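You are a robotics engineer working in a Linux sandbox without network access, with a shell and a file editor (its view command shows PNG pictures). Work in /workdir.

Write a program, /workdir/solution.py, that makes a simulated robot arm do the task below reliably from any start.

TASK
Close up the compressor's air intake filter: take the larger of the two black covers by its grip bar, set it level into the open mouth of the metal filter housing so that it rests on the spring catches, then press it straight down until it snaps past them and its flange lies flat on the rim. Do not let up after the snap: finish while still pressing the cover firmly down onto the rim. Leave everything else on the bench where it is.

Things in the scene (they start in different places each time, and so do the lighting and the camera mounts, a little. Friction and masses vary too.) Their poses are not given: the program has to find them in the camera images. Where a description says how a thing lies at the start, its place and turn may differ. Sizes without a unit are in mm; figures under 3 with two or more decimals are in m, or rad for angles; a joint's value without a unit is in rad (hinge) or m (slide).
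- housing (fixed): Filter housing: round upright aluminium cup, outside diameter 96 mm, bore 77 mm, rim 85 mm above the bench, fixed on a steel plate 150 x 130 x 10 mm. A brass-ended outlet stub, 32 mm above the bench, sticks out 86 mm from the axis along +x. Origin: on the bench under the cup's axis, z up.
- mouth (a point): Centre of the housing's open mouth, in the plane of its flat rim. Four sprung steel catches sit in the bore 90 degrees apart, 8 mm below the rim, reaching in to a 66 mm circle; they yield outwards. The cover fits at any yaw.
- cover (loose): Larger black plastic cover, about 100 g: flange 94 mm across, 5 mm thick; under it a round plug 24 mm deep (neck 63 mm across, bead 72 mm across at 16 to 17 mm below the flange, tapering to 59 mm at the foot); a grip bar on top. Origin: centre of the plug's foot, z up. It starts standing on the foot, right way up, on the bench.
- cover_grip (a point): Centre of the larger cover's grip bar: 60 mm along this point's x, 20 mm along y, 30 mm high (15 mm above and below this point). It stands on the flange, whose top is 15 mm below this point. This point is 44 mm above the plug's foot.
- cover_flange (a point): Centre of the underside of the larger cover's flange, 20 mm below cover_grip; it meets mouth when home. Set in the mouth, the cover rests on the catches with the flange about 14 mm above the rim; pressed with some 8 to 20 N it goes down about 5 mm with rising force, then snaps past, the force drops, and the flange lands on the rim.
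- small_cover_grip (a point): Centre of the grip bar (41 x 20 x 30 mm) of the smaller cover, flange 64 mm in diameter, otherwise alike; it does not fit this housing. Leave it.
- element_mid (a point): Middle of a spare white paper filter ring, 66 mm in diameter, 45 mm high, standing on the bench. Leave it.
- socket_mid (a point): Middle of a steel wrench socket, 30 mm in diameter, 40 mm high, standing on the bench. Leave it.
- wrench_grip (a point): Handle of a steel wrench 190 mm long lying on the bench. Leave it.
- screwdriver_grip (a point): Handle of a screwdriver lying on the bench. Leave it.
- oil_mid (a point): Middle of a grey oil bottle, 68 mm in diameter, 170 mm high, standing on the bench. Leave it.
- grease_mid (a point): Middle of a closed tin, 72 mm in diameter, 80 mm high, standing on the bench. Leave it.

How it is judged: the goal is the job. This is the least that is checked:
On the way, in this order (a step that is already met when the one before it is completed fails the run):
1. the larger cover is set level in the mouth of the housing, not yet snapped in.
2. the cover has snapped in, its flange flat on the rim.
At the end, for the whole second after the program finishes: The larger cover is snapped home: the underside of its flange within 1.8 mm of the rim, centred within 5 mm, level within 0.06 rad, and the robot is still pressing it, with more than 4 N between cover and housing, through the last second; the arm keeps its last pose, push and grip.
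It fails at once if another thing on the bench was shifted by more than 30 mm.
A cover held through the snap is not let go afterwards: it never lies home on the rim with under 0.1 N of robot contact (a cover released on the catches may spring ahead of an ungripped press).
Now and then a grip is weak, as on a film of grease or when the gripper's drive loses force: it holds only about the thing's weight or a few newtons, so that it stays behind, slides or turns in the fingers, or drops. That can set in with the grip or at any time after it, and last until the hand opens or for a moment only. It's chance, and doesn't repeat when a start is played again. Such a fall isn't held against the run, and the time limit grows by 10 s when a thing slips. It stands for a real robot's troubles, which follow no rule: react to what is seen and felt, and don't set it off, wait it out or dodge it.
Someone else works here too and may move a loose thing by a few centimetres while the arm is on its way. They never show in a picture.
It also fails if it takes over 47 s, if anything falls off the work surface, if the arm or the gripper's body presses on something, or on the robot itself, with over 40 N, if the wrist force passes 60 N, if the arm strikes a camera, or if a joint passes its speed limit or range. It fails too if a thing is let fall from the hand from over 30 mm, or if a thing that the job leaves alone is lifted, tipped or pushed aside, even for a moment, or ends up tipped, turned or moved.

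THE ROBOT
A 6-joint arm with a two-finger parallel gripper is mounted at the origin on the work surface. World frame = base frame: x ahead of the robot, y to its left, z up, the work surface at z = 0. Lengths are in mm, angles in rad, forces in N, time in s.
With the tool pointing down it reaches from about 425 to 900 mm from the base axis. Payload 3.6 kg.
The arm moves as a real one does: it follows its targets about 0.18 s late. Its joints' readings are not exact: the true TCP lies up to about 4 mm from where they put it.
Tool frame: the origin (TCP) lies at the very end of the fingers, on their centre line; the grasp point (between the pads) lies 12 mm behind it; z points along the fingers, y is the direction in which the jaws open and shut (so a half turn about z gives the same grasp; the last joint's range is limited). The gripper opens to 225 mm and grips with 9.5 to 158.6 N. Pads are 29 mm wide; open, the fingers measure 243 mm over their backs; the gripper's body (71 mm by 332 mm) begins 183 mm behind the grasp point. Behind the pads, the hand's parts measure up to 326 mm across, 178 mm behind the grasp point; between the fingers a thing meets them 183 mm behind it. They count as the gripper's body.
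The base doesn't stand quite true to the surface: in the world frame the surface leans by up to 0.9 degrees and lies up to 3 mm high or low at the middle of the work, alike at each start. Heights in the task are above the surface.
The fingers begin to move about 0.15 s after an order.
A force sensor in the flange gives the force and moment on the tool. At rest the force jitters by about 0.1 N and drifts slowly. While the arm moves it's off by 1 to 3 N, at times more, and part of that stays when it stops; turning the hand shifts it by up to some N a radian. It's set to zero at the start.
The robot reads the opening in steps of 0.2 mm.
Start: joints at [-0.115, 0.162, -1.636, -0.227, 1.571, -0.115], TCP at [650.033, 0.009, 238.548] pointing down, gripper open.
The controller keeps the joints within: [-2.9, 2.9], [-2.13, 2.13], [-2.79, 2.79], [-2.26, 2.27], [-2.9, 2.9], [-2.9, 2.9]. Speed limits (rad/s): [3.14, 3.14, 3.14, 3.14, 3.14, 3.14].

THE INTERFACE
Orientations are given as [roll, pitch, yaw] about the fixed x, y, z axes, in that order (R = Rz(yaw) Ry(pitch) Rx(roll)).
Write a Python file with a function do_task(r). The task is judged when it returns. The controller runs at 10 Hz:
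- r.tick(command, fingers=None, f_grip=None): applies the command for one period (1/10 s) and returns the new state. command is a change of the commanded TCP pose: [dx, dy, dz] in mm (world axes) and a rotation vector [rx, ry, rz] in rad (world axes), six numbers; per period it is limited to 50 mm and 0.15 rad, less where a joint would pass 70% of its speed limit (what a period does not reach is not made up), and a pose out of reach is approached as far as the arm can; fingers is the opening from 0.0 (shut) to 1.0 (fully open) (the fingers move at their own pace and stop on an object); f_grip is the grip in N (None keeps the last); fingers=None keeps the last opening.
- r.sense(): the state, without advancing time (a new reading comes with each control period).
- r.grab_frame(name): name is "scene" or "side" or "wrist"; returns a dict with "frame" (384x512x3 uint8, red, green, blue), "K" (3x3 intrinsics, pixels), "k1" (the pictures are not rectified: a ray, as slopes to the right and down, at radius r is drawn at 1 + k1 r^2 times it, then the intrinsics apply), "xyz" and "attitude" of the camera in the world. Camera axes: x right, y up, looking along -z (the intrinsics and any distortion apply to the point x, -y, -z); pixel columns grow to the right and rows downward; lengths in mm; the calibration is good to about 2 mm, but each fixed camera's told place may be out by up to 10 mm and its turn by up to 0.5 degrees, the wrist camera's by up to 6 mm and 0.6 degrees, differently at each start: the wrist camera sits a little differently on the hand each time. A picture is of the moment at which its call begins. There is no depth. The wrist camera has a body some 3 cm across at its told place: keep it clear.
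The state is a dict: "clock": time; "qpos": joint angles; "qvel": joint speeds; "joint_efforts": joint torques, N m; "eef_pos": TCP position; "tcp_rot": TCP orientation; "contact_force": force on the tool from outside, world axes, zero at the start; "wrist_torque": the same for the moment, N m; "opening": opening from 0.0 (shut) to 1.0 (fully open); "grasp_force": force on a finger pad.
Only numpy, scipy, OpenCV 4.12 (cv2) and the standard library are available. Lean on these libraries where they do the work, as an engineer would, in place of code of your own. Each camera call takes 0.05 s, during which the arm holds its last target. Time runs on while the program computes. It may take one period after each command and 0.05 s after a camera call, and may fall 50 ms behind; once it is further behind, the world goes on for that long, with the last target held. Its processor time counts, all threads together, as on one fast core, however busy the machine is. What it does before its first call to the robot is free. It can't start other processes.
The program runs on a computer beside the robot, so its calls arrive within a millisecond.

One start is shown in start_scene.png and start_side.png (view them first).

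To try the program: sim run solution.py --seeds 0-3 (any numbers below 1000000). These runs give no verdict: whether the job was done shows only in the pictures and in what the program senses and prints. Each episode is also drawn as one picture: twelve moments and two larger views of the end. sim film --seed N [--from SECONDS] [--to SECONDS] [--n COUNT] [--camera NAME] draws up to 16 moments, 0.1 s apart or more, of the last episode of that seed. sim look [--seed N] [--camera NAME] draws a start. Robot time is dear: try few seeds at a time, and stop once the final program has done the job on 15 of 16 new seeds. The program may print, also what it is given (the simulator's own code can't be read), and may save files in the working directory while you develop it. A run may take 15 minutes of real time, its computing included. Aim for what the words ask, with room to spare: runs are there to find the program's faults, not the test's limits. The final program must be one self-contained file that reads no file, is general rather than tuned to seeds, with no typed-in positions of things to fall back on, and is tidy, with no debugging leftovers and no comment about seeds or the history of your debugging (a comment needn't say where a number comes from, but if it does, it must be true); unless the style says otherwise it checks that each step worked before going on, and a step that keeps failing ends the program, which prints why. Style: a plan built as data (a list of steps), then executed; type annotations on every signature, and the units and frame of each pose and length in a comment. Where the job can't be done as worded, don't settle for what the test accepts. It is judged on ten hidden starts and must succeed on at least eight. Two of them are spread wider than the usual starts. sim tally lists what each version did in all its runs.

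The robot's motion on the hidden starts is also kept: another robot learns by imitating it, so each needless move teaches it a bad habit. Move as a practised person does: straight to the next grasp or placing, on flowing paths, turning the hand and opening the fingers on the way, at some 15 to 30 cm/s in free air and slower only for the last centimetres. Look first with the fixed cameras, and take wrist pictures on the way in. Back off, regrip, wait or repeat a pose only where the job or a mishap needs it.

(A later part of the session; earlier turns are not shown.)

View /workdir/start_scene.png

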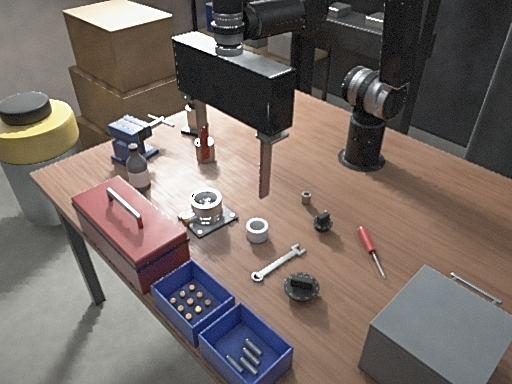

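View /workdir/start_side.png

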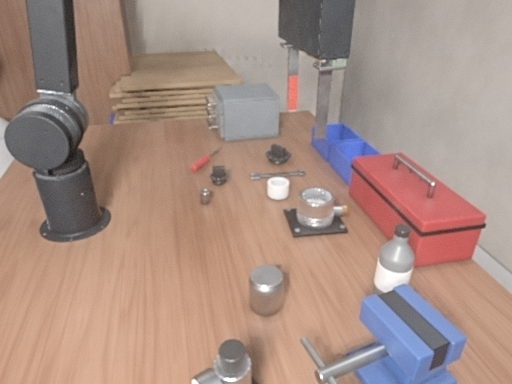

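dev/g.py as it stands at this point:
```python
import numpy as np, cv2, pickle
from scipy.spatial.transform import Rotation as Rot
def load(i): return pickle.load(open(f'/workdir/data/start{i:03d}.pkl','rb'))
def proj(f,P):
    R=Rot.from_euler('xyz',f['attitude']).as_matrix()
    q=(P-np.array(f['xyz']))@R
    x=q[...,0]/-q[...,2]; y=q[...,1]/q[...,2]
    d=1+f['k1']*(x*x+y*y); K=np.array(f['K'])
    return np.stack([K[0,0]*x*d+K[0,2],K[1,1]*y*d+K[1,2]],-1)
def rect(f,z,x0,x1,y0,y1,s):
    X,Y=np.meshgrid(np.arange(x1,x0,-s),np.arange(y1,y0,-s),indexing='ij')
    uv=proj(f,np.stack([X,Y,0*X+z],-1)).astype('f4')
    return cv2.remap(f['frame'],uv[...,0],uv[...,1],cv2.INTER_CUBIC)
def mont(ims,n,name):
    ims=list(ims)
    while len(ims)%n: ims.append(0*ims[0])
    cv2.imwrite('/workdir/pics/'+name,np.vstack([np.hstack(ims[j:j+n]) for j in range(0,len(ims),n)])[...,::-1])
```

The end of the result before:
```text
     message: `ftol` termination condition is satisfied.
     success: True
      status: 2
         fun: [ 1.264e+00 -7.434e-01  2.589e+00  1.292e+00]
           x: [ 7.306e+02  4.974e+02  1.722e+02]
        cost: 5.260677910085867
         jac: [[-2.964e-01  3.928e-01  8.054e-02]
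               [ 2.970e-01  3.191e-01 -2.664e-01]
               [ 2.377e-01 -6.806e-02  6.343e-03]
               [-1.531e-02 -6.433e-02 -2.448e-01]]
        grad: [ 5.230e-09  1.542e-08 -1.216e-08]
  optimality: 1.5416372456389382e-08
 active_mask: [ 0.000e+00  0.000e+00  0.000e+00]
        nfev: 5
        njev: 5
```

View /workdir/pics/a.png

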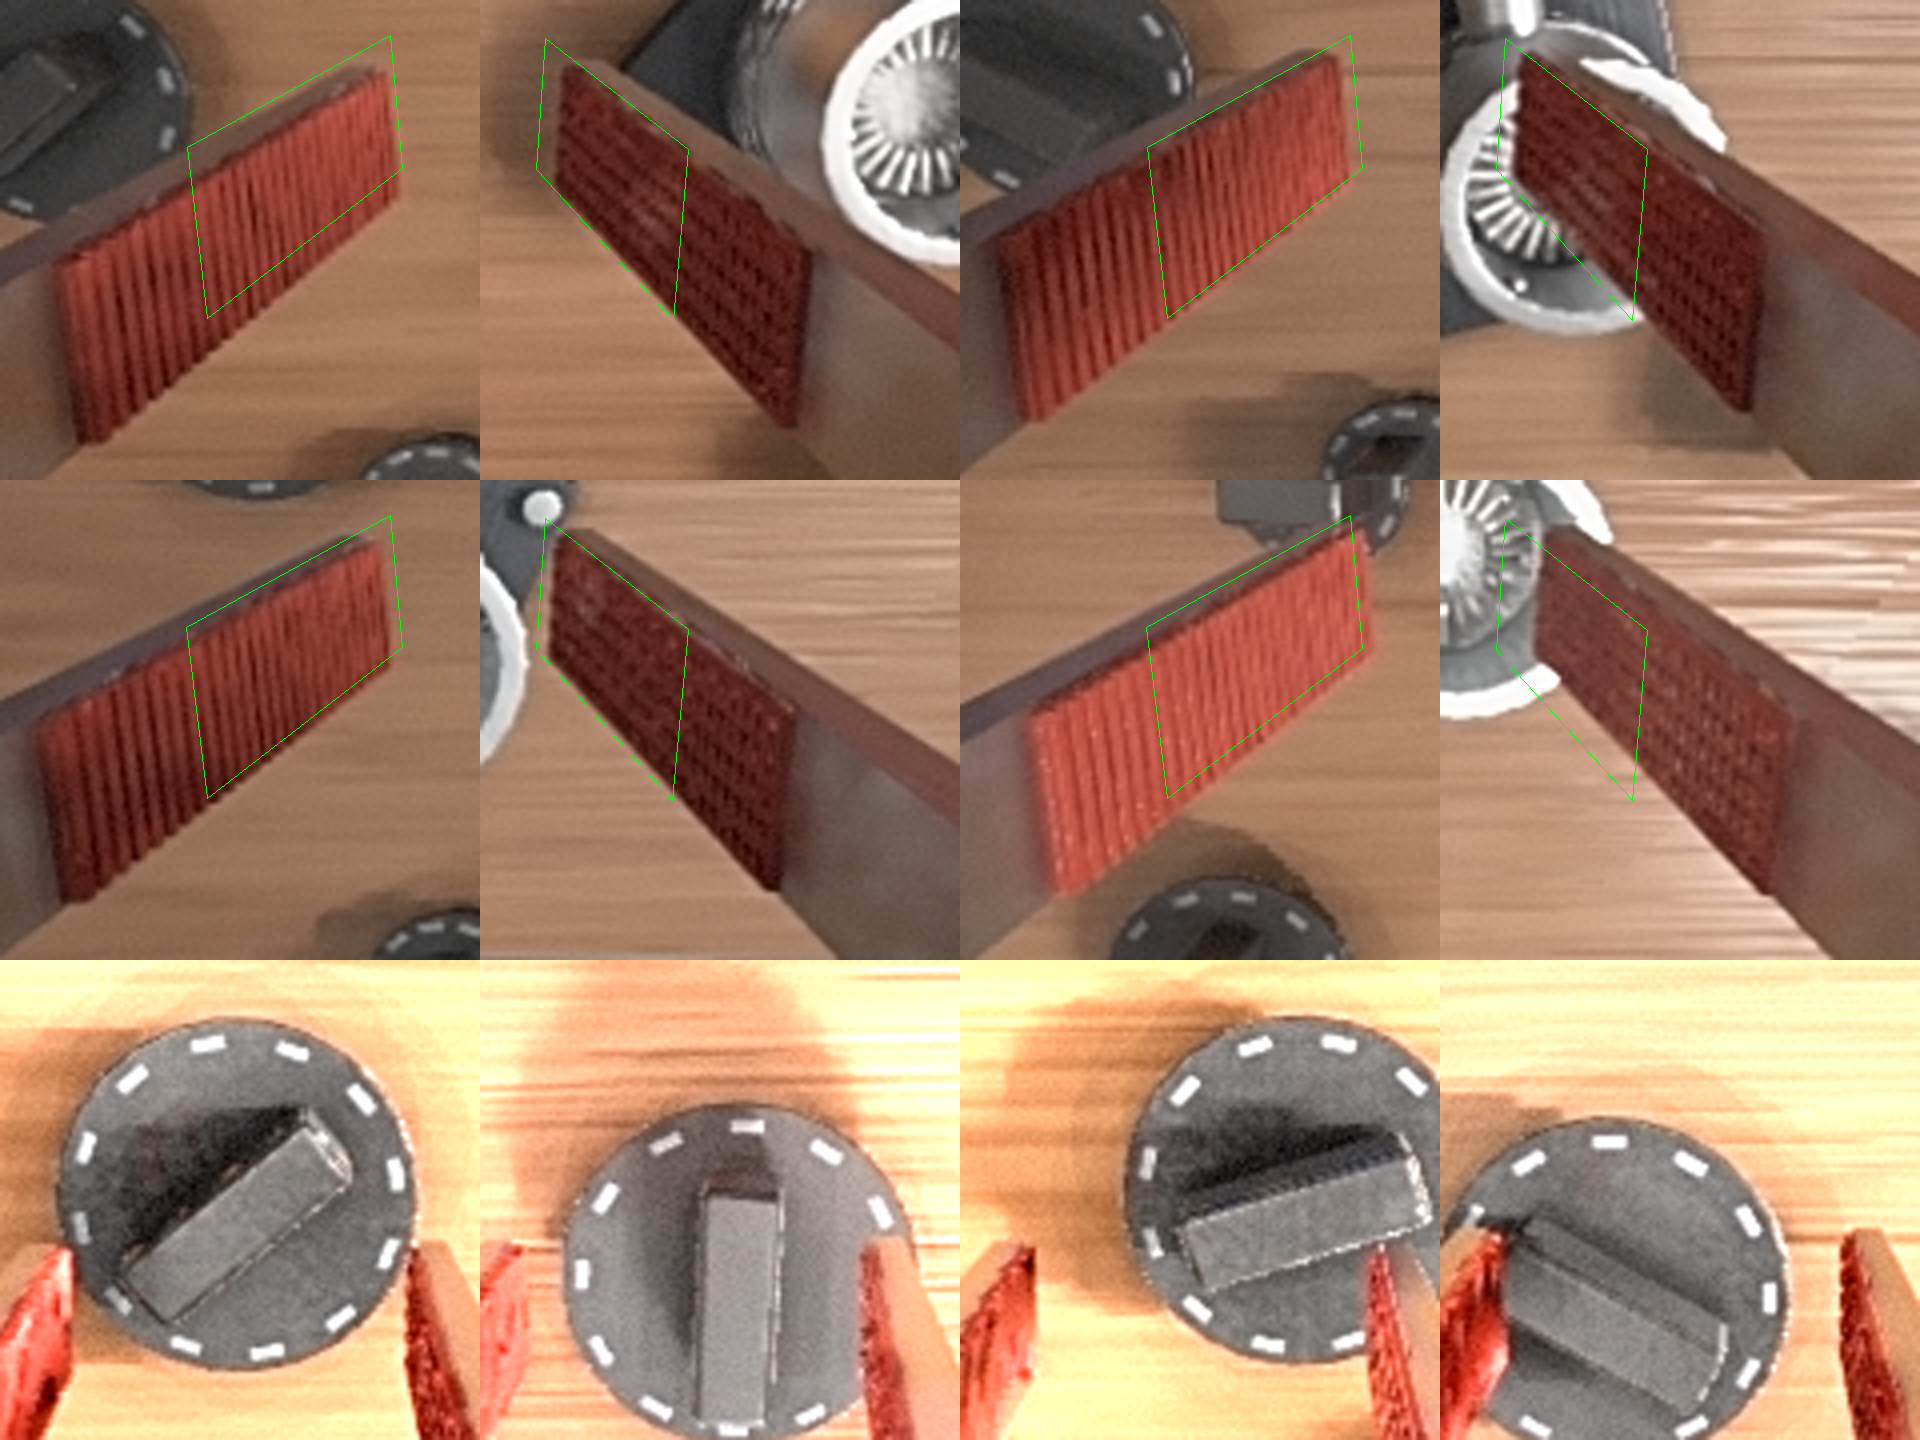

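```bash
cd /workdir/dev; cat > part1.py <<'E'
"""Close the compressor's air filter: fetch the larger cover, seat it, press it home.

Lengths are in mm, angles in rad, forces in N, times in s. "World" is the robot's base
frame (z up). "Tool" has its origin at the TCP, z along the fingers, y along the jaws' travel.
"""
from __future__ import annotations

from dataclasses import dataclass, field
from typing import Any, Callable

import cv2
import numpy as np
from scipy.optimize import least_squares
from scipy.spatial.transform import Rotation

cv2.setNumThreads(1)
Array = np.ndarray

# The parts (mm). Heights are above the bench, with the cover standing on its foot.
FLANGE_RADIUS = 47.0
FLANGE_TOP = 29.0
FLANGE_THICKNESS = 5.0
BAR_HEIGHT = 30.0  # above the flange's top
BAR_LENGTH = 60.0
BAR_WIDTH = 20.0
MARK_RADIUS = 42.0  # ring of pale marks on the flange; one lies on the bar's axis
MARK_COUNT = 12
RIM_HEIGHT = 85.0
RIM_OUTER_RADIUS = 48.0
RIM_INNER_RADIUS = 38.5
PLATE_TOP = 10.0
REST_GAP = 14.0  # flange's underside above the rim, with the cover on the catches

# The hand (mm, tool frame).
FULL_OPENING = 225.0
PAD_HALF_WIDTH = 14.5
FINGER_THICKNESS = 9.0
FINGER_LENGTH = 190.0
BODY_HALF_DEPTH = 35.5

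UP = np.array([0.0, 0.0, 1.0])  # world frame


# ---------------------------------------------------------------- pictures

@dataclass
class View:
    """One picture, with the pose of the camera that took it."""
    image: Array  # float32 RGB
    intrinsics: Array  # 3x3, pixels
    k1: float
    position: Array  # mm, world frame
    rotation: Array  # 3x3, camera axes to world axes
    clear: Array  # float32 image: 1 where the bench can be seen, 0 where it is hidden

    @staticmethod
    def from_frame(frame: dict[str, Any]) -> View:
        image = np.asarray(frame["frame"], np.float32)
        return View(image, np.asarray(frame["K"], float), float(frame["k1"]),
                    np.asarray(frame["xyz"], float),
                    Rotation.from_euler("xyz", frame["attitude"]).as_matrix(),
                    np.ones(image.shape[:2], np.float32))

    def project(self, points: Array) -> Array:
        """Pixels (..., 2) of points (..., 3) given in mm, world frame."""
        local = (points - self.position) @ self.rotation
        right, down = -local[..., 0] / local[..., 2], local[..., 1] / local[..., 2]
        stretch = 1.0 + self.k1 * (right * right + down * down)
        k = self.intrinsics
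        return np.stack([k[0, 0] * right * stretch + k[0, 2],
                         k[1, 1] * down * stretch + k[1, 2]], -1).astype(np.float32)

    def sample(self, points: Array) -> tuple[Array, Array]:
        """Colours and visibility at a 2-D array of points (mm, world frame)."""
        pixels = self.project(points)
        colours = cv2.remap(self.image, pixels, None, cv2.INTER_LINEAR,
                            borderMode=cv2.BORDER_REPLICATE)
        return colours, cv2.remap(self.clear, pixels, None, cv2.INTER_LINEAR) > 0.99

    def hide(self, corners: Array) -> None:
        """Marks as hidden the convex body with these corners (mm, world frame)."""
        outline = cv2.convexHull(np.round(self.project(corners)).astype(np.int32))
        cv2.fillConvexPoly(self.clear, outline, 0.0)


def horizontal(angles: Array) -> Array:
    """Unit vectors (..., 3) in the world's xy plane at these bearings (rad)."""
    return np.stack([np.cos(angles), np.sin(angles), np.zeros_like(angles)], -1)


def wrap(angle: Any, period: float) -> Any:
    """The angle (rad) brought within half a period of zero."""
    return (angle + period / 2) % period - period / 2


def box(xs: tuple[float, float], ys: tuple[float, float], zs: tuple[float, float]) -> Array:
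    """The eight corners of a box with these extents (mm, any frame)."""
    return np.array([[x, y, z] for x in xs for y in ys for z in zs])


def red_level(colours: Array) -> Array:
    """Logarithmic red: high on wood and metal, low on black plastic."""
    return np.log(colours[..., 0] + 8.0)


def blue_level(colours: Array) -> Array:
    """Logarithmic blue: high on bright metal, low on wood."""
    return np.log(colours[..., 2] + 8.0)


def warmth(colours: Array) -> Array:
    """High on wood, lit or shaded; zero on anything grey."""
    return red_level(colours) - blue_level(colours)


def redness(colours: Array) -> Array:
    """High on the red finger pads."""
    return red_level(colours) - np.log(colours[..., 1] + 8.0)


def find_edges(view: View, points: Array, normals: Array, reach: float,
               level: Callable[[Array], Array], least: float) -> tuple[Array, Array]:
    """Where `level` rises most along each normal, within `reach` (mm) of each point.

    Points are in mm, world frame. Returns the edge points and which of them are in view
    and rise by at least `least` per mm.
    """
    spacing = 0.5  # mm
    offsets = np.arange(-reach - 1.0, reach + 1.0 + spacing / 2, spacing)
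    colours, clear = view.sample(points[:, None] + normals[:, None] * offsets[:, None])
    rise = np.gradient(cv2.GaussianBlur(level(colours), (5, 1), 1.0), spacing, axis=1)
    best = 2 + rise[:, 2:-2].argmax(1)
    before, peak, after = (rise[np.arange(len(points)), best + k] for k in (-1, 0, 1))
    shift = np.clip((after - before) / np.maximum(4 * peak - 2 * (before + after), 1e-6), -1, 1)
    found = points + normals * (offsets[best] + shift * spacing)[:, None]
    return found, clear.all(1) & (peak > least) & (peak >= np.maximum(before, after))


# ---------------------------------------------------------------- searching from above

@dataclass
class Grid:
    """Places on the bench to be scored as the axis of a round part."""
    xy: Array  # (rows, columns, 2), mm, world frame
    pitch: float  # mm between places

    @staticmethod
    def around(centre: Array, half_x: float, half_y: float, pitch: float) -> Grid:
        """A grid about `centre` (mm, world frame), `half_x` and `half_y` mm to each side."""
        axes = np.arange(-half_x, half_x, pitch), np.arange(-half_y, half_y, pitch)
        return Grid(np.stack(np.meshgrid(*axes, indexing="ij"), -1) + centre[:2], pitch)

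    def at(self, z: float) -> Array:
        """The places as points at height z (mm, world frame)."""
        return np.dstack([self.xy, np.full(self.xy.shape[:2], z)])

    def kernel(self, radius: float) -> tuple[Array, Array, Array]:
        """Offsets x, y and their length (mm) for a filter of this radius (mm)."""
        count = int(radius / self.pitch) + 2
        dx, dy = np.mgrid[-count:count + 1, -count:count + 1] * self.pitch
        return dx, dy, np.hypot(dx, dy) + 1e-6

    def circle(self, level: Array, clear: Array, radius: float) -> Array:
        """-1 to 1: how far `level` rises outwards all round a circle of this radius (mm)."""
        level = cv2.GaussianBlur(level, (0, 0), 0.7)
        gx, gy = np.gradient(level)
        scale = clear / (np.hypot(gx, gy) + 0.04)
        dx, dy, r = self.kernel(radius + 4.0)
        weight = np.exp(-0.5 * ((r - radius) / 2.0) ** 2)
        weight /= weight.sum() * r
        return (cv2.filter2D(gx * scale, -1, weight * dx, borderType=cv2.BORDER_CONSTANT)
                + cv2.filter2D(gy * scale, -1, weight * dy, borderType=cv2.BORDER_CONSTANT))

    def band(self, values: Array, inner: float, outer: float) -> Array:
        """The mean of `values` between two radii (mm)."""
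        r = self.kernel(outer)[2]
        weight = ((r >= inner) & (r <= outer)).astype(float)
        return cv2.filter2D(values.astype(np.float32), -1, weight / weight.sum())

    def best(self, score: Array) -> tuple[Array, float]:
        """The best place (mm, world xy) and its score."""
        index = np.unravel_index(score.argmax(), score.shape)
        return self.xy[index], float(score[index])


def blackness(colours: Array, clear: Array) -> Array:
    """0 to 1: colourless and darker than the bench about it."""
    red, green, blue = cv2.split(cv2.GaussianBlur(colours, (0, 0), 0.8))
    grey = (red + green + blue) / 3
    chroma = (cv2.max(red, cv2.max(green, blue)) - cv2.min(red, cv2.min(green, blue))) / (grey + 10)
    shade = grey / (np.percentile(grey[::4, ::4], 65) + 1.0)
    return np.clip((0.32 - chroma) / 0.14, 0, 1) * np.clip((1.1 - shade) / 0.35, 0, 1) * clear


def cover_score(view: View, grid: Grid, z: float) -> Array:
    """Likeness to the larger cover with its flange's top at height z (mm, world frame)."""
    colours, clear = view.sample(grid.at(z - FLANGE_THICKNESS / 2))
    black = blackness(colours, clear)
    outline = grid.circle(red_level(colours) + 2.0 * warmth(colours), clear, FLANGE_RADIUS)
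    return (1.5 * outline + grid.band(black, 0.6 * FLANGE_RADIUS, FLANGE_RADIUS - 3)
            - 0.7 * grid.band(black, FLANGE_RADIUS + 5, FLANGE_RADIUS + 19))


def rim_score(view: View, grid: Grid, z: float) -> Array:
    """Likeness to the housing's bright rim at height z (mm, world frame)."""
    colours, clear = view.sample(grid.at(z))
    level = blue_level(colours)
    return (0.7 * grid.circle(level, clear, RIM_INNER_RADIUS)
            - grid.circle(level, clear, RIM_OUTER_RADIUS))


def housing_score(view: View, grid: Grid) -> Array:
    """Likeness to the housing: a bright rim over a dark plate."""
    plate = grid.band(blackness(*view.sample(grid.at(PLATE_TOP))), RIM_OUTER_RADIUS + 4, 70.0)
    return rim_score(view, grid, RIM_HEIGHT) + 0.6 * plate


def agreed(scores: list[Array]) -> Array:
    """The first camera's scores plus the others', allowing for their calibration errors."""
    slack = cv2.getStructuringElement(cv2.MORPH_ELLIPSE, (11, 11))
    return scores[0] + sum(cv2.dilate(score, slack) for score in scores[1:])


# ---------------------------------------------------------------- measuring close up

@dataclass
class Circle:
    """An edge of a round part, as seen from above."""
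    radius: float  # mm
    level: Callable[[Array], Array]  # rises across the edge, outwards if `sign` is 1
    sign: float
    thickness: float = 0.0  # mm of wall that shows below the edge on the camera's side


FLANGE_EDGES = [Circle(FLANGE_RADIUS, red_level, 1.0, FLANGE_THICKNESS)]
RIM_EDGES = [Circle(RIM_OUTER_RADIUS, blue_level, -1.0), Circle(RIM_INNER_RADIUS, blue_level, 1.0)]


def fit_circles(view: View, circles: list[Circle], guess: Array,
                z_doubt: float) -> tuple[Array, float]:
    """The centre (mm, world frame) of level, concentric circles, and the share seen of them.

    `guess` is within some 5 mm; its height is good to `z_doubt` (mm).
    """
    outward = np.tile(horizontal(np.linspace(0, 2 * np.pi, 72, endpoint=False)), (len(circles), 1))
    radii = np.repeat([c.radius for c in circles], 72)
    near_side = outward @ (view.position - guess) > radii
    drops = np.repeat([c.thickness for c in circles], 72) * near_side
    centre, share = guess, 0.0
    for reach in (5.0, 2.0):
        model = centre + outward * radii[:, None] - UP * drops[:, None]
        parts = [find_edges(view, points, c.sign * outward[:72], reach, c.level, 0.035)
                 for c, points in zip(circles, np.split(model, len(circles)))]
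        found, good = (np.concatenate(part) for part in zip(*parts))
        if good.sum() < 12:
            return guess, 0.0
        rays = found[good] - view.position
        slopes = rays[:, :2] / rays[:, 2:]

        def misses(c: Array) -> Array:
            hits = view.position[:2] + slopes * (c[2] - drops[good] - view.position[2])[:, None]
            return np.append(np.linalg.norm(hits - c[:2], axis=1) - radii[good],
                             0.5 * (c[2] - guess[2]) / z_doubt)

        fit = least_squares(misses, centre, loss="cauchy", f_scale=0.5, max_nfev=15)
        centre, share = fit.x, float(np.sum(np.abs(fit.fun[:-1]) < 1.0) / len(radii))
    return centre, share


def bar_bearing(view: View, centre: Array) -> tuple[float, float]:
    """The bar's bearing (rad, world frame, modulo pi) and by what factor it beats any other.

    `centre` is the middle of the flange's top (mm, world frame).
    """
    bearings = np.radians(np.arange(0, 180, 3.0))
    top = centre + BAR_HEIGHT * UP
    score = np.zeros(len(bearings))
    for turn, half_span, distance, weight in ((0.0, BAR_LENGTH / 2, BAR_WIDTH / 2, 1.0),
                                              (np.pi / 2, BAR_WIDTH / 2, BAR_LENGTH / 2, 0.4)):
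        along = np.linspace(-half_span + 3, half_span - 3, 18)[:, None, None]
        across = (distance + np.arange(-4.0, 3.5))[:, None]
        for side in (1.0, -1.0):
            points = (top + horizontal(bearings + turn)[:, None, None] * along
                      + side * horizontal(bearings + turn + np.pi / 2)[:, None, None] * across)
            colours, clear = view.sample(points.reshape(len(bearings), -1, 3))
            grey = np.log(colours.mean(-1) + 8.0).reshape(points.shape[:3])
            clear = clear.reshape(grey.shape).all(-1, keepdims=True)
            steps = np.clip(np.diff(grey, axis=-1), -0.08, 0.08) * clear
            score += weight * np.abs(steps.sum(1) / np.maximum(clear.sum(1), 9)).mean(-1)
    best = bearings[score.argmax()]
    rival = score[np.abs(wrap(bearings - best, np.pi)) > 0.35].max()
    return float(best), float(score.max() / (rival + 1e-9))


def mark_bearing(view: View, centre: Array) -> tuple[float, float]:
    """The bearing (rad, world frame) of a mark on the flange, and the marks' contrast."""
    angles = np.linspace(0, 2 * np.pi, 240, endpoint=False)
    radii = MARK_RADIUS + np.array([-1.0, 0.0, 1.0])[:, None, None]
    colours, clear = view.sample(centre + radii * horizontal(angles))
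    level, clear = blue_level(colours).mean(0), clear.all(0)
    if clear.sum() < 60:
        return 0.0, 0.0
    wave = np.mean(((level - level[clear].mean()) * np.exp(1j * MARK_COUNT * angles))[clear])
    return float(np.angle(wave) / MARK_COUNT), float(np.abs(wave))


class WristCamera:
    """The wrist camera, with its place on the hand corrected by its view of the pads."""

    def __init__(self, frame: dict[str, Any], state: dict[str, Any]) -> None:
        view = View.from_frame(frame)
        tool_axes = Rotation.from_euler("xyz", state["tcp_rot"]).as_matrix()
        self.told_place = (view.position - state["eef_pos"]) @ tool_axes  # mm, tool frame
        self.mount = tool_axes.T @ view.rotation  # camera axes to tool axes
        self.place = self.told_place  # mm, tool frame
        view.position, view.rotation = self.told_place, self.mount
        self._match_pads(view, state["opening"] * FULL_OPENING)

    def _match_pads(self, view: View, opening: float) -> None:
        """Fits the camera's place to the pads' outlines; `view` is posed in the tool frame."""
        points, normals = [], []
        for y in (-opening / 2, opening / 2):
            for x in np.linspace(-11, 11, 24):
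                points.append([x, y, 0.0])
                normals.append([0.0, 0.0, -1.0])
            for z in np.linspace(-8, -60, 14):
                for side in (-1.0, 1.0):
                    points.append([side * PAD_HALF_WIDTH, y, z])
                    normals.append([-side, 0.0, 0.0])
        points, normals = np.array(points), np.array(normals)
        for reach in (14.0, 4.0):
            span = np.where(normals[:, 2:] != 0, 2.0, 1.0)  # the tips' edges are foreshortened
            found, good = find_edges(view, points, normals * span, reach, redness, 0.03)
            if good.sum() < len(points) / 2:
                return
            rays = (found - view.position)[good]

            def misses(place: Array) -> Array:
                hits = place + rays * ((points[good, 1] - place[1]) / rays[:, 1])[:, None]
                return np.sum((hits - points[good]) * (normals / span)[good], axis=1)

            fit = least_squares(misses, view.position, loss="soft_l1", f_scale=0.4)
            view.position = fit.x
            self.dbg = (good.mean(), np.median(np.abs(fit.fun)))
        if np.linalg.norm(view.position - self.told_place) < 15.0:
            self.place = view.position

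    def view(self, frame: dict[str, Any], opening: float) -> tuple[View, Array, Array]:
        """The picture with the hand masked out, the TCP (mm, world frame) and the tool's axes."""
        view = View.from_frame(frame)
        axes = view.rotation @ self.mount.T
        tcp = view.position - axes @ self.told_place
        view.position = tcp + axes @ self.place
        depth, half = PAD_HALF_WIDTH + 2.0, opening / 2
        parts = [box((-depth, depth), (side * (half - 2.0), side * (half + FINGER_THICKNESS + 2.0)),
                     (2.0, -FINGER_LENGTH)) for side in (-1.0, 1.0)]
        parts.append(box((-BODY_HALF_DEPTH, BODY_HALF_DEPTH), (-130.0, 130.0),
                         (14.0 - FINGER_LENGTH, -FINGER_LENGTH)) - [10.0, 0.0, 0.0])
        for corners in parts:
            view.hide(tcp + corners @ axes.T)
        return view, tcp, axes
E
cat > t1.py <<'E'
from part1 import *
from g import load,mont,pickle
import time,sys
np.set_printoptions(precision=1,suppress=True,linewidth=200)
grid=Grid.around(np.array([600,0.]),330,540,3.)
offs=[];ims=[]
for i in range(24):
    d=load(i); t=time.time()
    cam=WristCamera(d['wrist'],d['s']); t1=time.time()-t
    offs.append(cam.place-cam.told_place)
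    V=[View.from_frame(d['scene']),View.from_frame(d['side']),cam.view(d['wrist'],225)[0]]
    ims.append((V[2].image*(.5+.5*V[2].clear[...,None])).astype('u1'))
    o=[]
    for fn in (lambda v:cover_score(v,grid,29),lambda v:housing_score(v,grid)):
        m=[fn(v) for v in V]; s=agreed(m); p,a=grid.best(s)
        q,b=grid.best(np.where(np.linalg.norm(grid.xy-p,axis=-1)>50,s,-9)); o.append(f'{p} {a:.2f} 2nd {q} {b:.2f}')
        if len(o)==1:
            c,sh=fit_circles(V[0],FLANGE_EDGES,np.r_[p,29],1.); y,k=bar_bearing(V[0],c); o[0]+=f' {c} {sh:.2f} yaw {np.degrees(y):.0f} {k:.2f} |'
    print(i,offs[-1],np.round(cam.dbg,2)*100,*o,f'{t1:.3f} {time.time()-t:.2f}')
print(np.mean(offs,0),np.std(offs,0))
mont(ims[:4],2,'a.png')
for i in range(4):
    d=pickle.load(open(f'../data/fly{i:03d}.pkl','rb')); F=d['frames'][2:]
    cam=WristCamera(F[0][2],F[0][1]); c=np.array([[592,318,29],[583,243,29],[667,180,29],[610,306,29.]][i]); h=np.array([[589,-303,85],[571,-36,85],[472,-273,85],[580,-189,85.]][i])
    for n,s,f in F:
        t=time.time(); v,tcp,ax=cam.view(f,s['opening']*225)
        g=Grid.around(c,120,120,2.); p,a=g.best(cover_score(v,g,29)); cc,sh=fit_circles(v,FLANGE_EDGES,np.r_[p,29],5.); y,k=bar_bearing(v,cc); my,mk=mark_bearing(v,cc); t1=time.time()-t
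        g=Grid.around(h,90,90,2.); p2,a2=g.best(rim_score(v,g,85)); hh,sh2=fit_circles(v,RIM_EDGES,np.r_[p2,85],5.)
        print(i,f"{s['clock']:.1f}",tcp,f'cover {a:.2f} {cc} {sh:.2f} yaw {np.degrees(y):.0f} {k:.2f} mark {np.degrees(my):.1f} {mk:.2f} t{t1:.3f}' if sh>.2 else '',f'| rim {a2:.2f} {hh} {sh2:.2f}' if sh2>.1 else '')
E
OMP_NUM_THREADS=1 python3 t1.py
```

View /workdir/pics/a.png

```text
0 [ 3.5 -2.2  7.6] [100.  36.] [588. 318.] 4.89 2nd [552.  90.] 2.73 [578.8 311.   14.3] 0.57 yaw 129 2.65 | [ 591. -300.] 3.80 2nd [ 621. -255.] 1.31 0.015 0.22
1 [2.4 2.  4.1] [100.  59.] [579. 243.] 4.65 2nd [516. -96.] 3.22 [579.5 239.2  28.3] 0.42 yaw 3 1.80 | [570. -36.] 3.52 2nd [549. -84.] 1.65 0.007 0.18
2 [ 3.2 -3.3  4.7] [100.  33.] [663. 180.] 6.37 2nd [ 477. -207.] 2.97 [646.  163.9   2.2] 0.50 yaw 105 1.82 | [ 471. -273.] 2.00 2nd [702. 204.] 1.18 0.007 0.18
3 [-0.2 -1.3  9.1] [100.  32.] [609. 306.] 4.79 2nd [ 612. -135.] 3.44 [593.2 294.5   6.2] 0.50 yaw 54 1.60 | [ 582. -189.] 3.24 2nd [ 603. -111.] 1.21 0.008 0.18
4 [-0.9 -1.6  1.3] [100.  32.] [414. 165.] 3.89 2nd [615. 246.] 2.85 [413.2 166.3  29. ] 0.43 yaw 75 1.83 | [ 552. -132.] 3.79 2nd [591. -84.] 1.11 0.007 0.18
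5 [-5.4 -3.4  4. ] [98. 31.] [390. 237.] 3.93 2nd [600. 255.] 2.92 [388.4 234.9  28.3] 0.39 yaw 111 1.46 | [ 594. -198.] 3.04 2nd [ 615. -147.] 1.21 0.007 0.18
6 [ 0.6 -3.1 10.4] [100.  23.] [423. 258.] 4.00 2nd [669. 141.] 3.02 [409.4 248.2  10.3] 0.56 yaw 138 1.37 | [ 456. -147.] 2.07 2nd [879. 150.] 1.14 0.007 0.19
7 [ 0.9 -0.7  7.3] [100.  33.] [666. 252.] 6.26 2nd [ 525. -171.] 2.69 [661.6 248.4  23.1] 0.56 yaw 90 1.71 | [ 573. -108.] 4.10 2nd [606. -63.] 1.24 0.008 0.20
8 [ 0.8 -0.5  6.7] [100.  39.] [456. 171.] 4.40 2nd [522. -51.] 3.22 [435.7 158.2   4.7] 0.44 yaw 66 1.79 | [ 504. -114.] 2.30 2nd [555. -54.] 1.20 0.007 0.20
9 [-1.5 -4.8  5.8] [100.  39.] [477. 201.] 5.01 2nd [552. -45.] 3.26 [454.9 188.4   5.7] 0.49 yaw 24 2.33 | [ 525. -117.] 2.92 2nd [576. -63.] 1.24 0.007 0.19
10 [3.7 2.8 2.7] [100.  46.] [540. 225.] 4.90 2nd [ 633. -159.] 2.89 [527.  217.8   8.9] 0.43 yaw 36 2.04 | [ 630. -228.] 3.61 2nd [ 594. -276.] 1.26 0.007 0.19
11 [ 4.2 -5.1  3.4] [100.  43.] [531. 255.] 4.68 2nd [636. 192.] 2.75 [516.4 244.4   7.7] 0.62 yaw 57 2.07 | [ 399. -261.] 2.41 2nd [594. 246.] 1.04 0.008 0.18
12 [-2.3 -0.4 10.1] [100.  28.] [369. 303.] 3.67 2nd [621. 162.] 2.95 [364.7 300.1  15.9] 0.33 yaw 99 1.43 | [ 636. -150.] 3.59 2nd [ 666. -105.] 1.05 0.007 0.18
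13 [-1.5 -5.7  8. ] [100.  32.] [429. 270.] 4.32 2nd [642. -81.] 3.15 [415.5 263.3  13.5] 0.46 yaw 168 1.55 | [ 606. -141.] 3.15 2nd [612. -81.] 1.24 0.008 0.21
14 [ 1.5 -3.1  3.7] [100.  20.] [594. 216.] 5.18 2nd [666. -84.] 2.70 [587.7 210.9  19.9] 0.40 yaw 171 1.36 | [ 642. -123.] 3.03 2nd [ 639. -174.] 1.40 0.007 0.19
15 [-0.3  4.4  9.5] [100.  43.] [645. 102.] 4.86 2nd [663. -75.] 3.03 [641.2  96.9  28.7] 0.46 yaw 63 2.62 | [ 627. -126.] 3.21 2nd [618. 525.] 1.23 0.007 0.21
16 [ 2.7 -1.1  8.2] [100.  28.] [495. 333.] 4.08 2nd [525.  -6.] 2.82 [472.5 324.4   1.3] 0.56 yaw 33 2.65 | [474. -42.] 2.01 2nd [513.  12.] 1.31 0.008 0.19
17 [-4.3 -1.1  9.5] [100.  33.] [411. 201.] 3.87 2nd [615. 126.] 3.11 [387.3 184.7  -2.1] 0.42 yaw 39 1.72 | [ 657. -216.] 3.65 2nd [ 624. -288.] 1.31 0.006 0.18
18 [ 2.6 -2.4  9.7] [100.  27.] [651. 225.] 5.76 2nd [495. 252.] 2.94 [636.3 215.7  10.2] 0.49 yaw 168 1.67 | [ 645. -162.] 2.92 2nd [ 696. -108.] 1.27 0.006 0.17
19 [-0.3  1.7  5.6] [100.  38.] [444.  87.] 4.68 2nd [651. 255.] 2.86 [409.   63.5 -11. ] 0.43 yaw 177 1.46 | [ 447. -213.] 2.73 2nd [609. 522.] 1.15 0.006 0.17
20 [ 0.4 -1.4  8.5] [100.  35.] [426. 243.] 4.31 2nd [594. -84.] 3.19 [400.6 230.9  -1.1] 0.51 yaw 48 1.86 | [ 570. -144.] 3.95 2nd [609. -96.] 1.25 0.007 0.18
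21 [-2.3 -3.1  7.5] [100.  48.] [561. 267.] 4.47 2nd [ 516. -135.] 3.02 [547.7 259.5   8.6] 0.42 yaw 144 1.78 | [561. -81.] 3.77 2nd [600. -36.] 1.45 0.006 0.17
22 [ 1.2 -2.9  3.4] [100.  61.] [561. 255.] 4.55 2nd [ 504. -108.] 3.01 [547.8 245.6   9.2] 0.56 yaw 54 1.84 | [ 471. -156.] 2.84 2nd [864. 159.] 1.17 0.007 0.18
23 [ 1.3 -2.8 10.5] [100.  39.] [435. 252.] 4.74 2nd [ 597. -150.] 3.20 [414.4 241.4   1.8] 0.43 yaw 57 1.29 | [ 585. -219.] 2.80 2nd [612. 519.] 1.16 0.007 0.18
[ 0.4 -1.6  6.7] [2.4 2.4 2.7]
0 0.1 [649.7   0.1 238. ] cover 0.95 [594.8 323.5  30.7] 0.31 yaw 129 2.82 mark 10.2 0.18 t0.017 | rim 0.92 [ 599.3 -300.6   69.4] 0.81
0 0.6 [649.2   5.7 235.8] cover 1.18 [593.2 328.3  22.4] 0.38 yaw 129 2.56 mark 10.0 0.18 t0.020 | rim 0.93 [ 599.6 -300.    70.5] 0.81
0 0.9 [640.2  56.3 214.2] cover 2.20 [594.  327.2  22.5] 0.75 yaw 129 2.83 mark 9.8 0.16 t0.016 | rim 0.33 [ 598.6 -304.1   65.3] 0.25
0 1.3 [626.3 139.1 182.9] cover 2.00 [594.8 325.9  21.4] 0.71 yaw 129 3.15 mark 9.9 0.15 t0.016 
0 1.6 [610.  228.1 144.2] cover 1.70 [595.7 324.7  20. ] 0.68 yaw 129 2.53 mark 9.6 0.13 t0.017 
0 2.0 [596.1 295.  111.7] cover 1.99 [596.6 323.2  21.1] 0.82 yaw 129 1.77 mark 10.0 0.14 t0.016 
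0 2.6 [591.6 317.7  99.7] cover 2.14 [596.7 322.9  20.7] 0.78 yaw 132 2.19 mark 10.3 0.14 t0.017 
0 3.0 [592.3 317.5 100. ] cover 2.09 [596.9 323.1  21.3] 0.78 yaw 129 1.94 mark 10.3 0.13 t0.016 
0 3.2 [593.  285.9 102.1] cover 1.97 [596.6 323.1  21.2] 0.79 yaw 129 2.24 mark 9.8 0.14 t0.017 
0 3.5 [593.8 216.5 108.3] cover 2.30 [596.  324.3  21.3] 0.92 yaw 129 2.11 mark 9.8 0.14 t0.017 
0 3.7 [596.  127.5 116.8] cover 2.29 [595.4 325.3  22.5] 0.93 yaw 129 2.85 mark 9.9 0.15 t0.015 
0 4.0 [597.   31.9 125.2] cover 0.52 [597.1 323.3  28.7] 0.22 yaw 0 0.00 mark 0.0 0.00 t0.016 | rim 0.06 [ 616.1 -249.8   84.6] 0.15
0 4.2 [591.  -62.2 128.5]  | rim 0.72 [ 600.2 -300.5   71.8] 0.65
0 4.5 [ 591.6 -151.2  139.7]  | rim 0.96 [ 599.7 -299.3   73.3] 0.94
0 4.7 [ 590.5 -217.7  145.2]  | rim 1.09 [ 599.3 -298.6   74.5] 0.88
0 5.4 [ 589.4 -247.2  145.6]  | rim 0.99 [ 599.1 -298.3   74.9] 0.69
1 0.1 [649.7   0.1 238. ] cover 1.02 [562.3 242.3  22.4] 0.47 yaw 0 0.00 mark -3.9 0.14 t0.016 | rim 1.20 [555.7 -42.5  80.8] 0.89
1 0.6 [649.    4.1 235.4] cover 0.87 [561.1 244.   19.4] 0.33 yaw 0 0.00 mark -3.1 0.15 t0.016 | rim 1.20 [555.5 -42.6  80.1] 0.86
1 0.9 [638.5  43.  213.8] cover 0.85 [565.1 235.9  32.7] 0.33 yaw 177 1.27 mark -2.7 0.15 t0.015 | rim 0.85 [556.3 -42.8  81. ] 0.67
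1 1.3 [622.1 106.5 182.5] cover 1.35 [563.2 241.1  20.2] 0.64 yaw 81 1.03 mark -3.2 0.12 t0.016 | rim 0.73 [556.6 -42.7  80.2] 0.58
1 1.6 [603.3 174.5 143.3] cover 1.75 [564.3 239.1  21.5] 0.76 yaw 48 1.20 mark -3.3 0.12 t0.015 | rim 1.10 [556.7 -43.8  78.6] 0.89
1 2.0 [588.2 225.6 111.1] cover 1.92 [565.2 238.3  22.8] 0.68 yaw 177 3.54 mark -3.5 0.12 t0.016 | rim 0.46 [558.3 -43.   81.2] 0.34
1 2.6 [583.1 242.9 100.1] cover 1.89 [565.4 237.8  23.1] 0.69 yaw 177 2.80 mark -2.8 0.12 t0.016 
1 3.0 [582.3 242.8  99.4] cover 1.84 [565.6 237.9  23.4] 0.69 yaw 177 3.15 mark -2.8 0.12 t0.016 
1 3.2 [582.  229.5 100.3] cover 1.46 [565.2 237.8  22.7] 0.62 yaw 177 2.67 mark -3.2 0.11 t0.016 | rim 0.37 [556.6 -46.   76.5] 0.25
1 3.5 [581.9 196.2 108.4] cover 1.66 [565.  238.5  22.8] 0.60 yaw 177 2.07 mark -3.0 0.13 t0.018 | rim 0.66 [557.4 -43.7  79.5] 0.56
1 3.7 [579.8 151.2 116.6] cover 2.06 [564.8 239.1  23.6] 0.79 yaw 177 1.92 mark -3.1 0.13 t0.017 | rim 1.08 [556.8 -43.7  78.6] 0.90
1 4.0 [577.7 100.5 125.7] cover 2.26 [564.1 240.6  22.2] 0.94 yaw 177 2.67 mark -3.2 0.13 t0.016 | rim 1.04 [556.9 -43.   79.8] 0.85
1 4.2 [575.4  50.2 134.7] cover 2.28 [563.9 241.8  22. ] 0.94 yaw 177 2.80 mark -3.1 0.13 t0.015 | rim 1.12 [556.6 -42.6  80. ] 0.85
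1 4.5 [571.    7.1 140.3] cover 1.92 [563.5 242.9  21.9] 0.67 yaw 177 2.53 mark -3.8 0.13 t0.017 | rim 0.94 [556.4 -42.6  80.2] 0.67
1 4.7 [569.4 -22.7 145.4] cover 1.30 [563.8 242.7  23.3] 0.47 yaw 60 1.00 mark -3.6 0.15 t0.018 | rim 0.87 [556.2 -42.4  80.1] 0.58
1 5.4 [570.9 -35.9 149.9] cover 1.13 [563.6 243.   23. ] 0.42 yaw 81 1.03 mark -3.9 0.17 t0.016 | rim 0.85 [556.2 -42.4  79.8] 0.58
2 0.1 [649.7   0.  238. ] cover 2.29 [654.9 171.9  13.5] 0.88 yaw 108 2.62 mark -12.6 0.15 t0.018 
2 0.6 [651.    2.6 238.2] cover 2.28 [655.5 171.4  15. ] 0.86 yaw 108 2.77 mark -12.6 0.15 t0.016 | rim 0.10 [ 555.3 -340.1   81.3] 0.10
2 0.9 [653.4  31.6 215.2] cover 2.11 [655.6 170.7  16.9] 0.75 yaw 108 2.05 mark -12.6 0.14 t0.015 | rim 0.19 [ 579.3 -140.4  273.2] 0.12
2 1.2 [657.8  78.7 178.1] cover 1.99 [655.3 170.1  17.1] 0.75 yaw 108 3.66 mark -12.6 0.15 t0.015 
2 1.6 [662.5 129.  139.3] cover 2.14 [672.  160.1  17.5] 0.83 yaw 108 3.01 mark -12.5 0.16 t0.016 
2 1.9 [665.8 167.  109.9] cover 2.09 [672.  159.3  18.4] 0.81 yaw 108 2.72 mark -12.3 0.15 t0.014 
2 2.6 [667.1 179.9 100.1] cover 2.01 [672.1 158.8  18.6] 0.76 yaw 108 2.33 mark -12.4 0.14 t0.016 
2 3.0 [665.1 179.6  98.1] cover 2.03 [672.2 158.8  19. ] 0.79 yaw 108 2.34 mark -12.4 0.13 t0.016 
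2 3.2 [655.3 156.7 100. ] cover 1.92 [672.1 158.6  19. ] 0.74 yaw 108 2.86 mark -12.7 0.14 t0.017 
2 3.5 [634.4 103.6 107.7] cover 2.28 [672.3 159.   18.5] 0.82 yaw 108 2.78 mark -12.4 0.14 t0.015 
2 3.7 [604.9  32.3 116. ] cover 2.30 [672.8 159.6  18.8] 0.81 yaw 108 2.98 mark -12.8 0.13 t0.015 
2 4.0 [574.2 -46.9 126.6] cover 2.14 [673.6 160.4  19.3] 0.75 yaw 108 2.71 mark -12.5 0.12 t0.015 | rim 0.35 [ 461.3 -288.4   84.9] 0.25
2 4.2 [ 540.1 -125.7  135. ] cover 0.71 [556.7  70.1  28.7] 0.21 yaw 51 1.06 mark -13.3 0.01 t0.017 | rim 0.71 [ 458.8 -292.2   78.8] 0.58
2 4.5 [ 509.1 -195.2  142.1]  | rim 1.08 [ 458.6 -292.2   77.3] 0.87
2 4.7 [ 483.3 -241.2  142.7]  | rim 0.84 [ 458.8 -291.8   76.6] 0.57
2 5.3 [ 475.9 -263.8  148.9]  | rim 0.82 [ 459.3 -291.1   76.9] 0.62
3 0.1 [649.7   0.1 238. ] cover 1.04 [597.7 306.4  28.8] 0.32 yaw 60 1.42 mark -0.5 0.20 t0.016 | rim 0.58 [ 571.  -190.1   71.7] 0.39
3 0.6 [649.7   5.5 236.4] cover 1.24 [596.5 310.2  22.3] 0.39 yaw 60 2.25 mark -0.6 0.22 t0.016 | rim 0.50 [ 571.9 -189.7   74.1] 0.33
3 0.9 [643.8  54.1 216.9] cover 1.77 [596.9 309.1  22.2] 0.68 yaw 60 2.39 mark -0.5 0.18 t0.017 | rim 0.89 [ 572.  -190.3   73.3] 0.75
3 1.3 [633.7 133.8 180.8] cover 1.65 [584.2 329.9  21.4] 0.67 yaw 60 1.99 mark -0.5 0.17 t0.016 | rim 0.40 [ 571.6 -193.6   69.7] 0.33
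3 1.6 [622.4 219.4 142. ] cover 1.29 [584.9 328.4  21.7] 0.56 yaw 60 1.95 mark -0.6 0.16 t0.016 
3 2.0 [611.2 283.3 108.9] cover 1.79 [585.1 328.   20.3] 0.75 yaw 60 2.07 mark -0.4 0.15 t0.015 
3 2.6 [609.9 305.8  99.9] cover 1.77 [585.5 327.7  20.7] 0.78 yaw 60 2.13 mark -0.4 0.16 t0.015 
3 3.0 [610.1 305.8 100. ] cover 1.76 [585.7 327.7  21.2] 0.74 yaw 60 1.95 mark -0.3 0.16 t0.015 
3 3.2 [609.4 281.  102. ] cover 1.81 [585.3 328.   20.9] 0.78 yaw 57 1.48 mark -0.7 0.16 t0.015 
3 3.5 [606.3 222.6 108.6] cover 2.25 [584.8 329.   20.1] 0.90 yaw 60 2.40 mark -0.3 0.17 t0.014 
3 3.7 [603.5 145.2 117.5] cover 2.27 [584.6 330.5  20.3] 0.93 yaw 60 2.04 mark -0.5 0.17 t0.016 
3 4.0 [600.3  59.4 127.3] cover 1.03 [584.4 332.3  20.7] 0.42 yaw 0 0.00 mark -0.7 0.20 t0.015 | rim 0.63 [ 572.5 -191.7   72.7] 0.58
3 4.2 [593.7 -26.3 134.7]  | rim 1.01 [ 572.6 -190.3   73.9] 0.94
3 4.5 [ 584.5 -101.4  138.9]  | rim 1.05 [ 572.6 -189.4   75.5] 0.81
3 4.7 [ 581.8 -155.1  148.5]  | rim 0.88 [ 572.5 -189.1   75.6] 0.69
3 5.4 [ 580.7 -178.1  148.9]  | rim 0.80 [ 572.5 -188.8   75.3] 0.60
```

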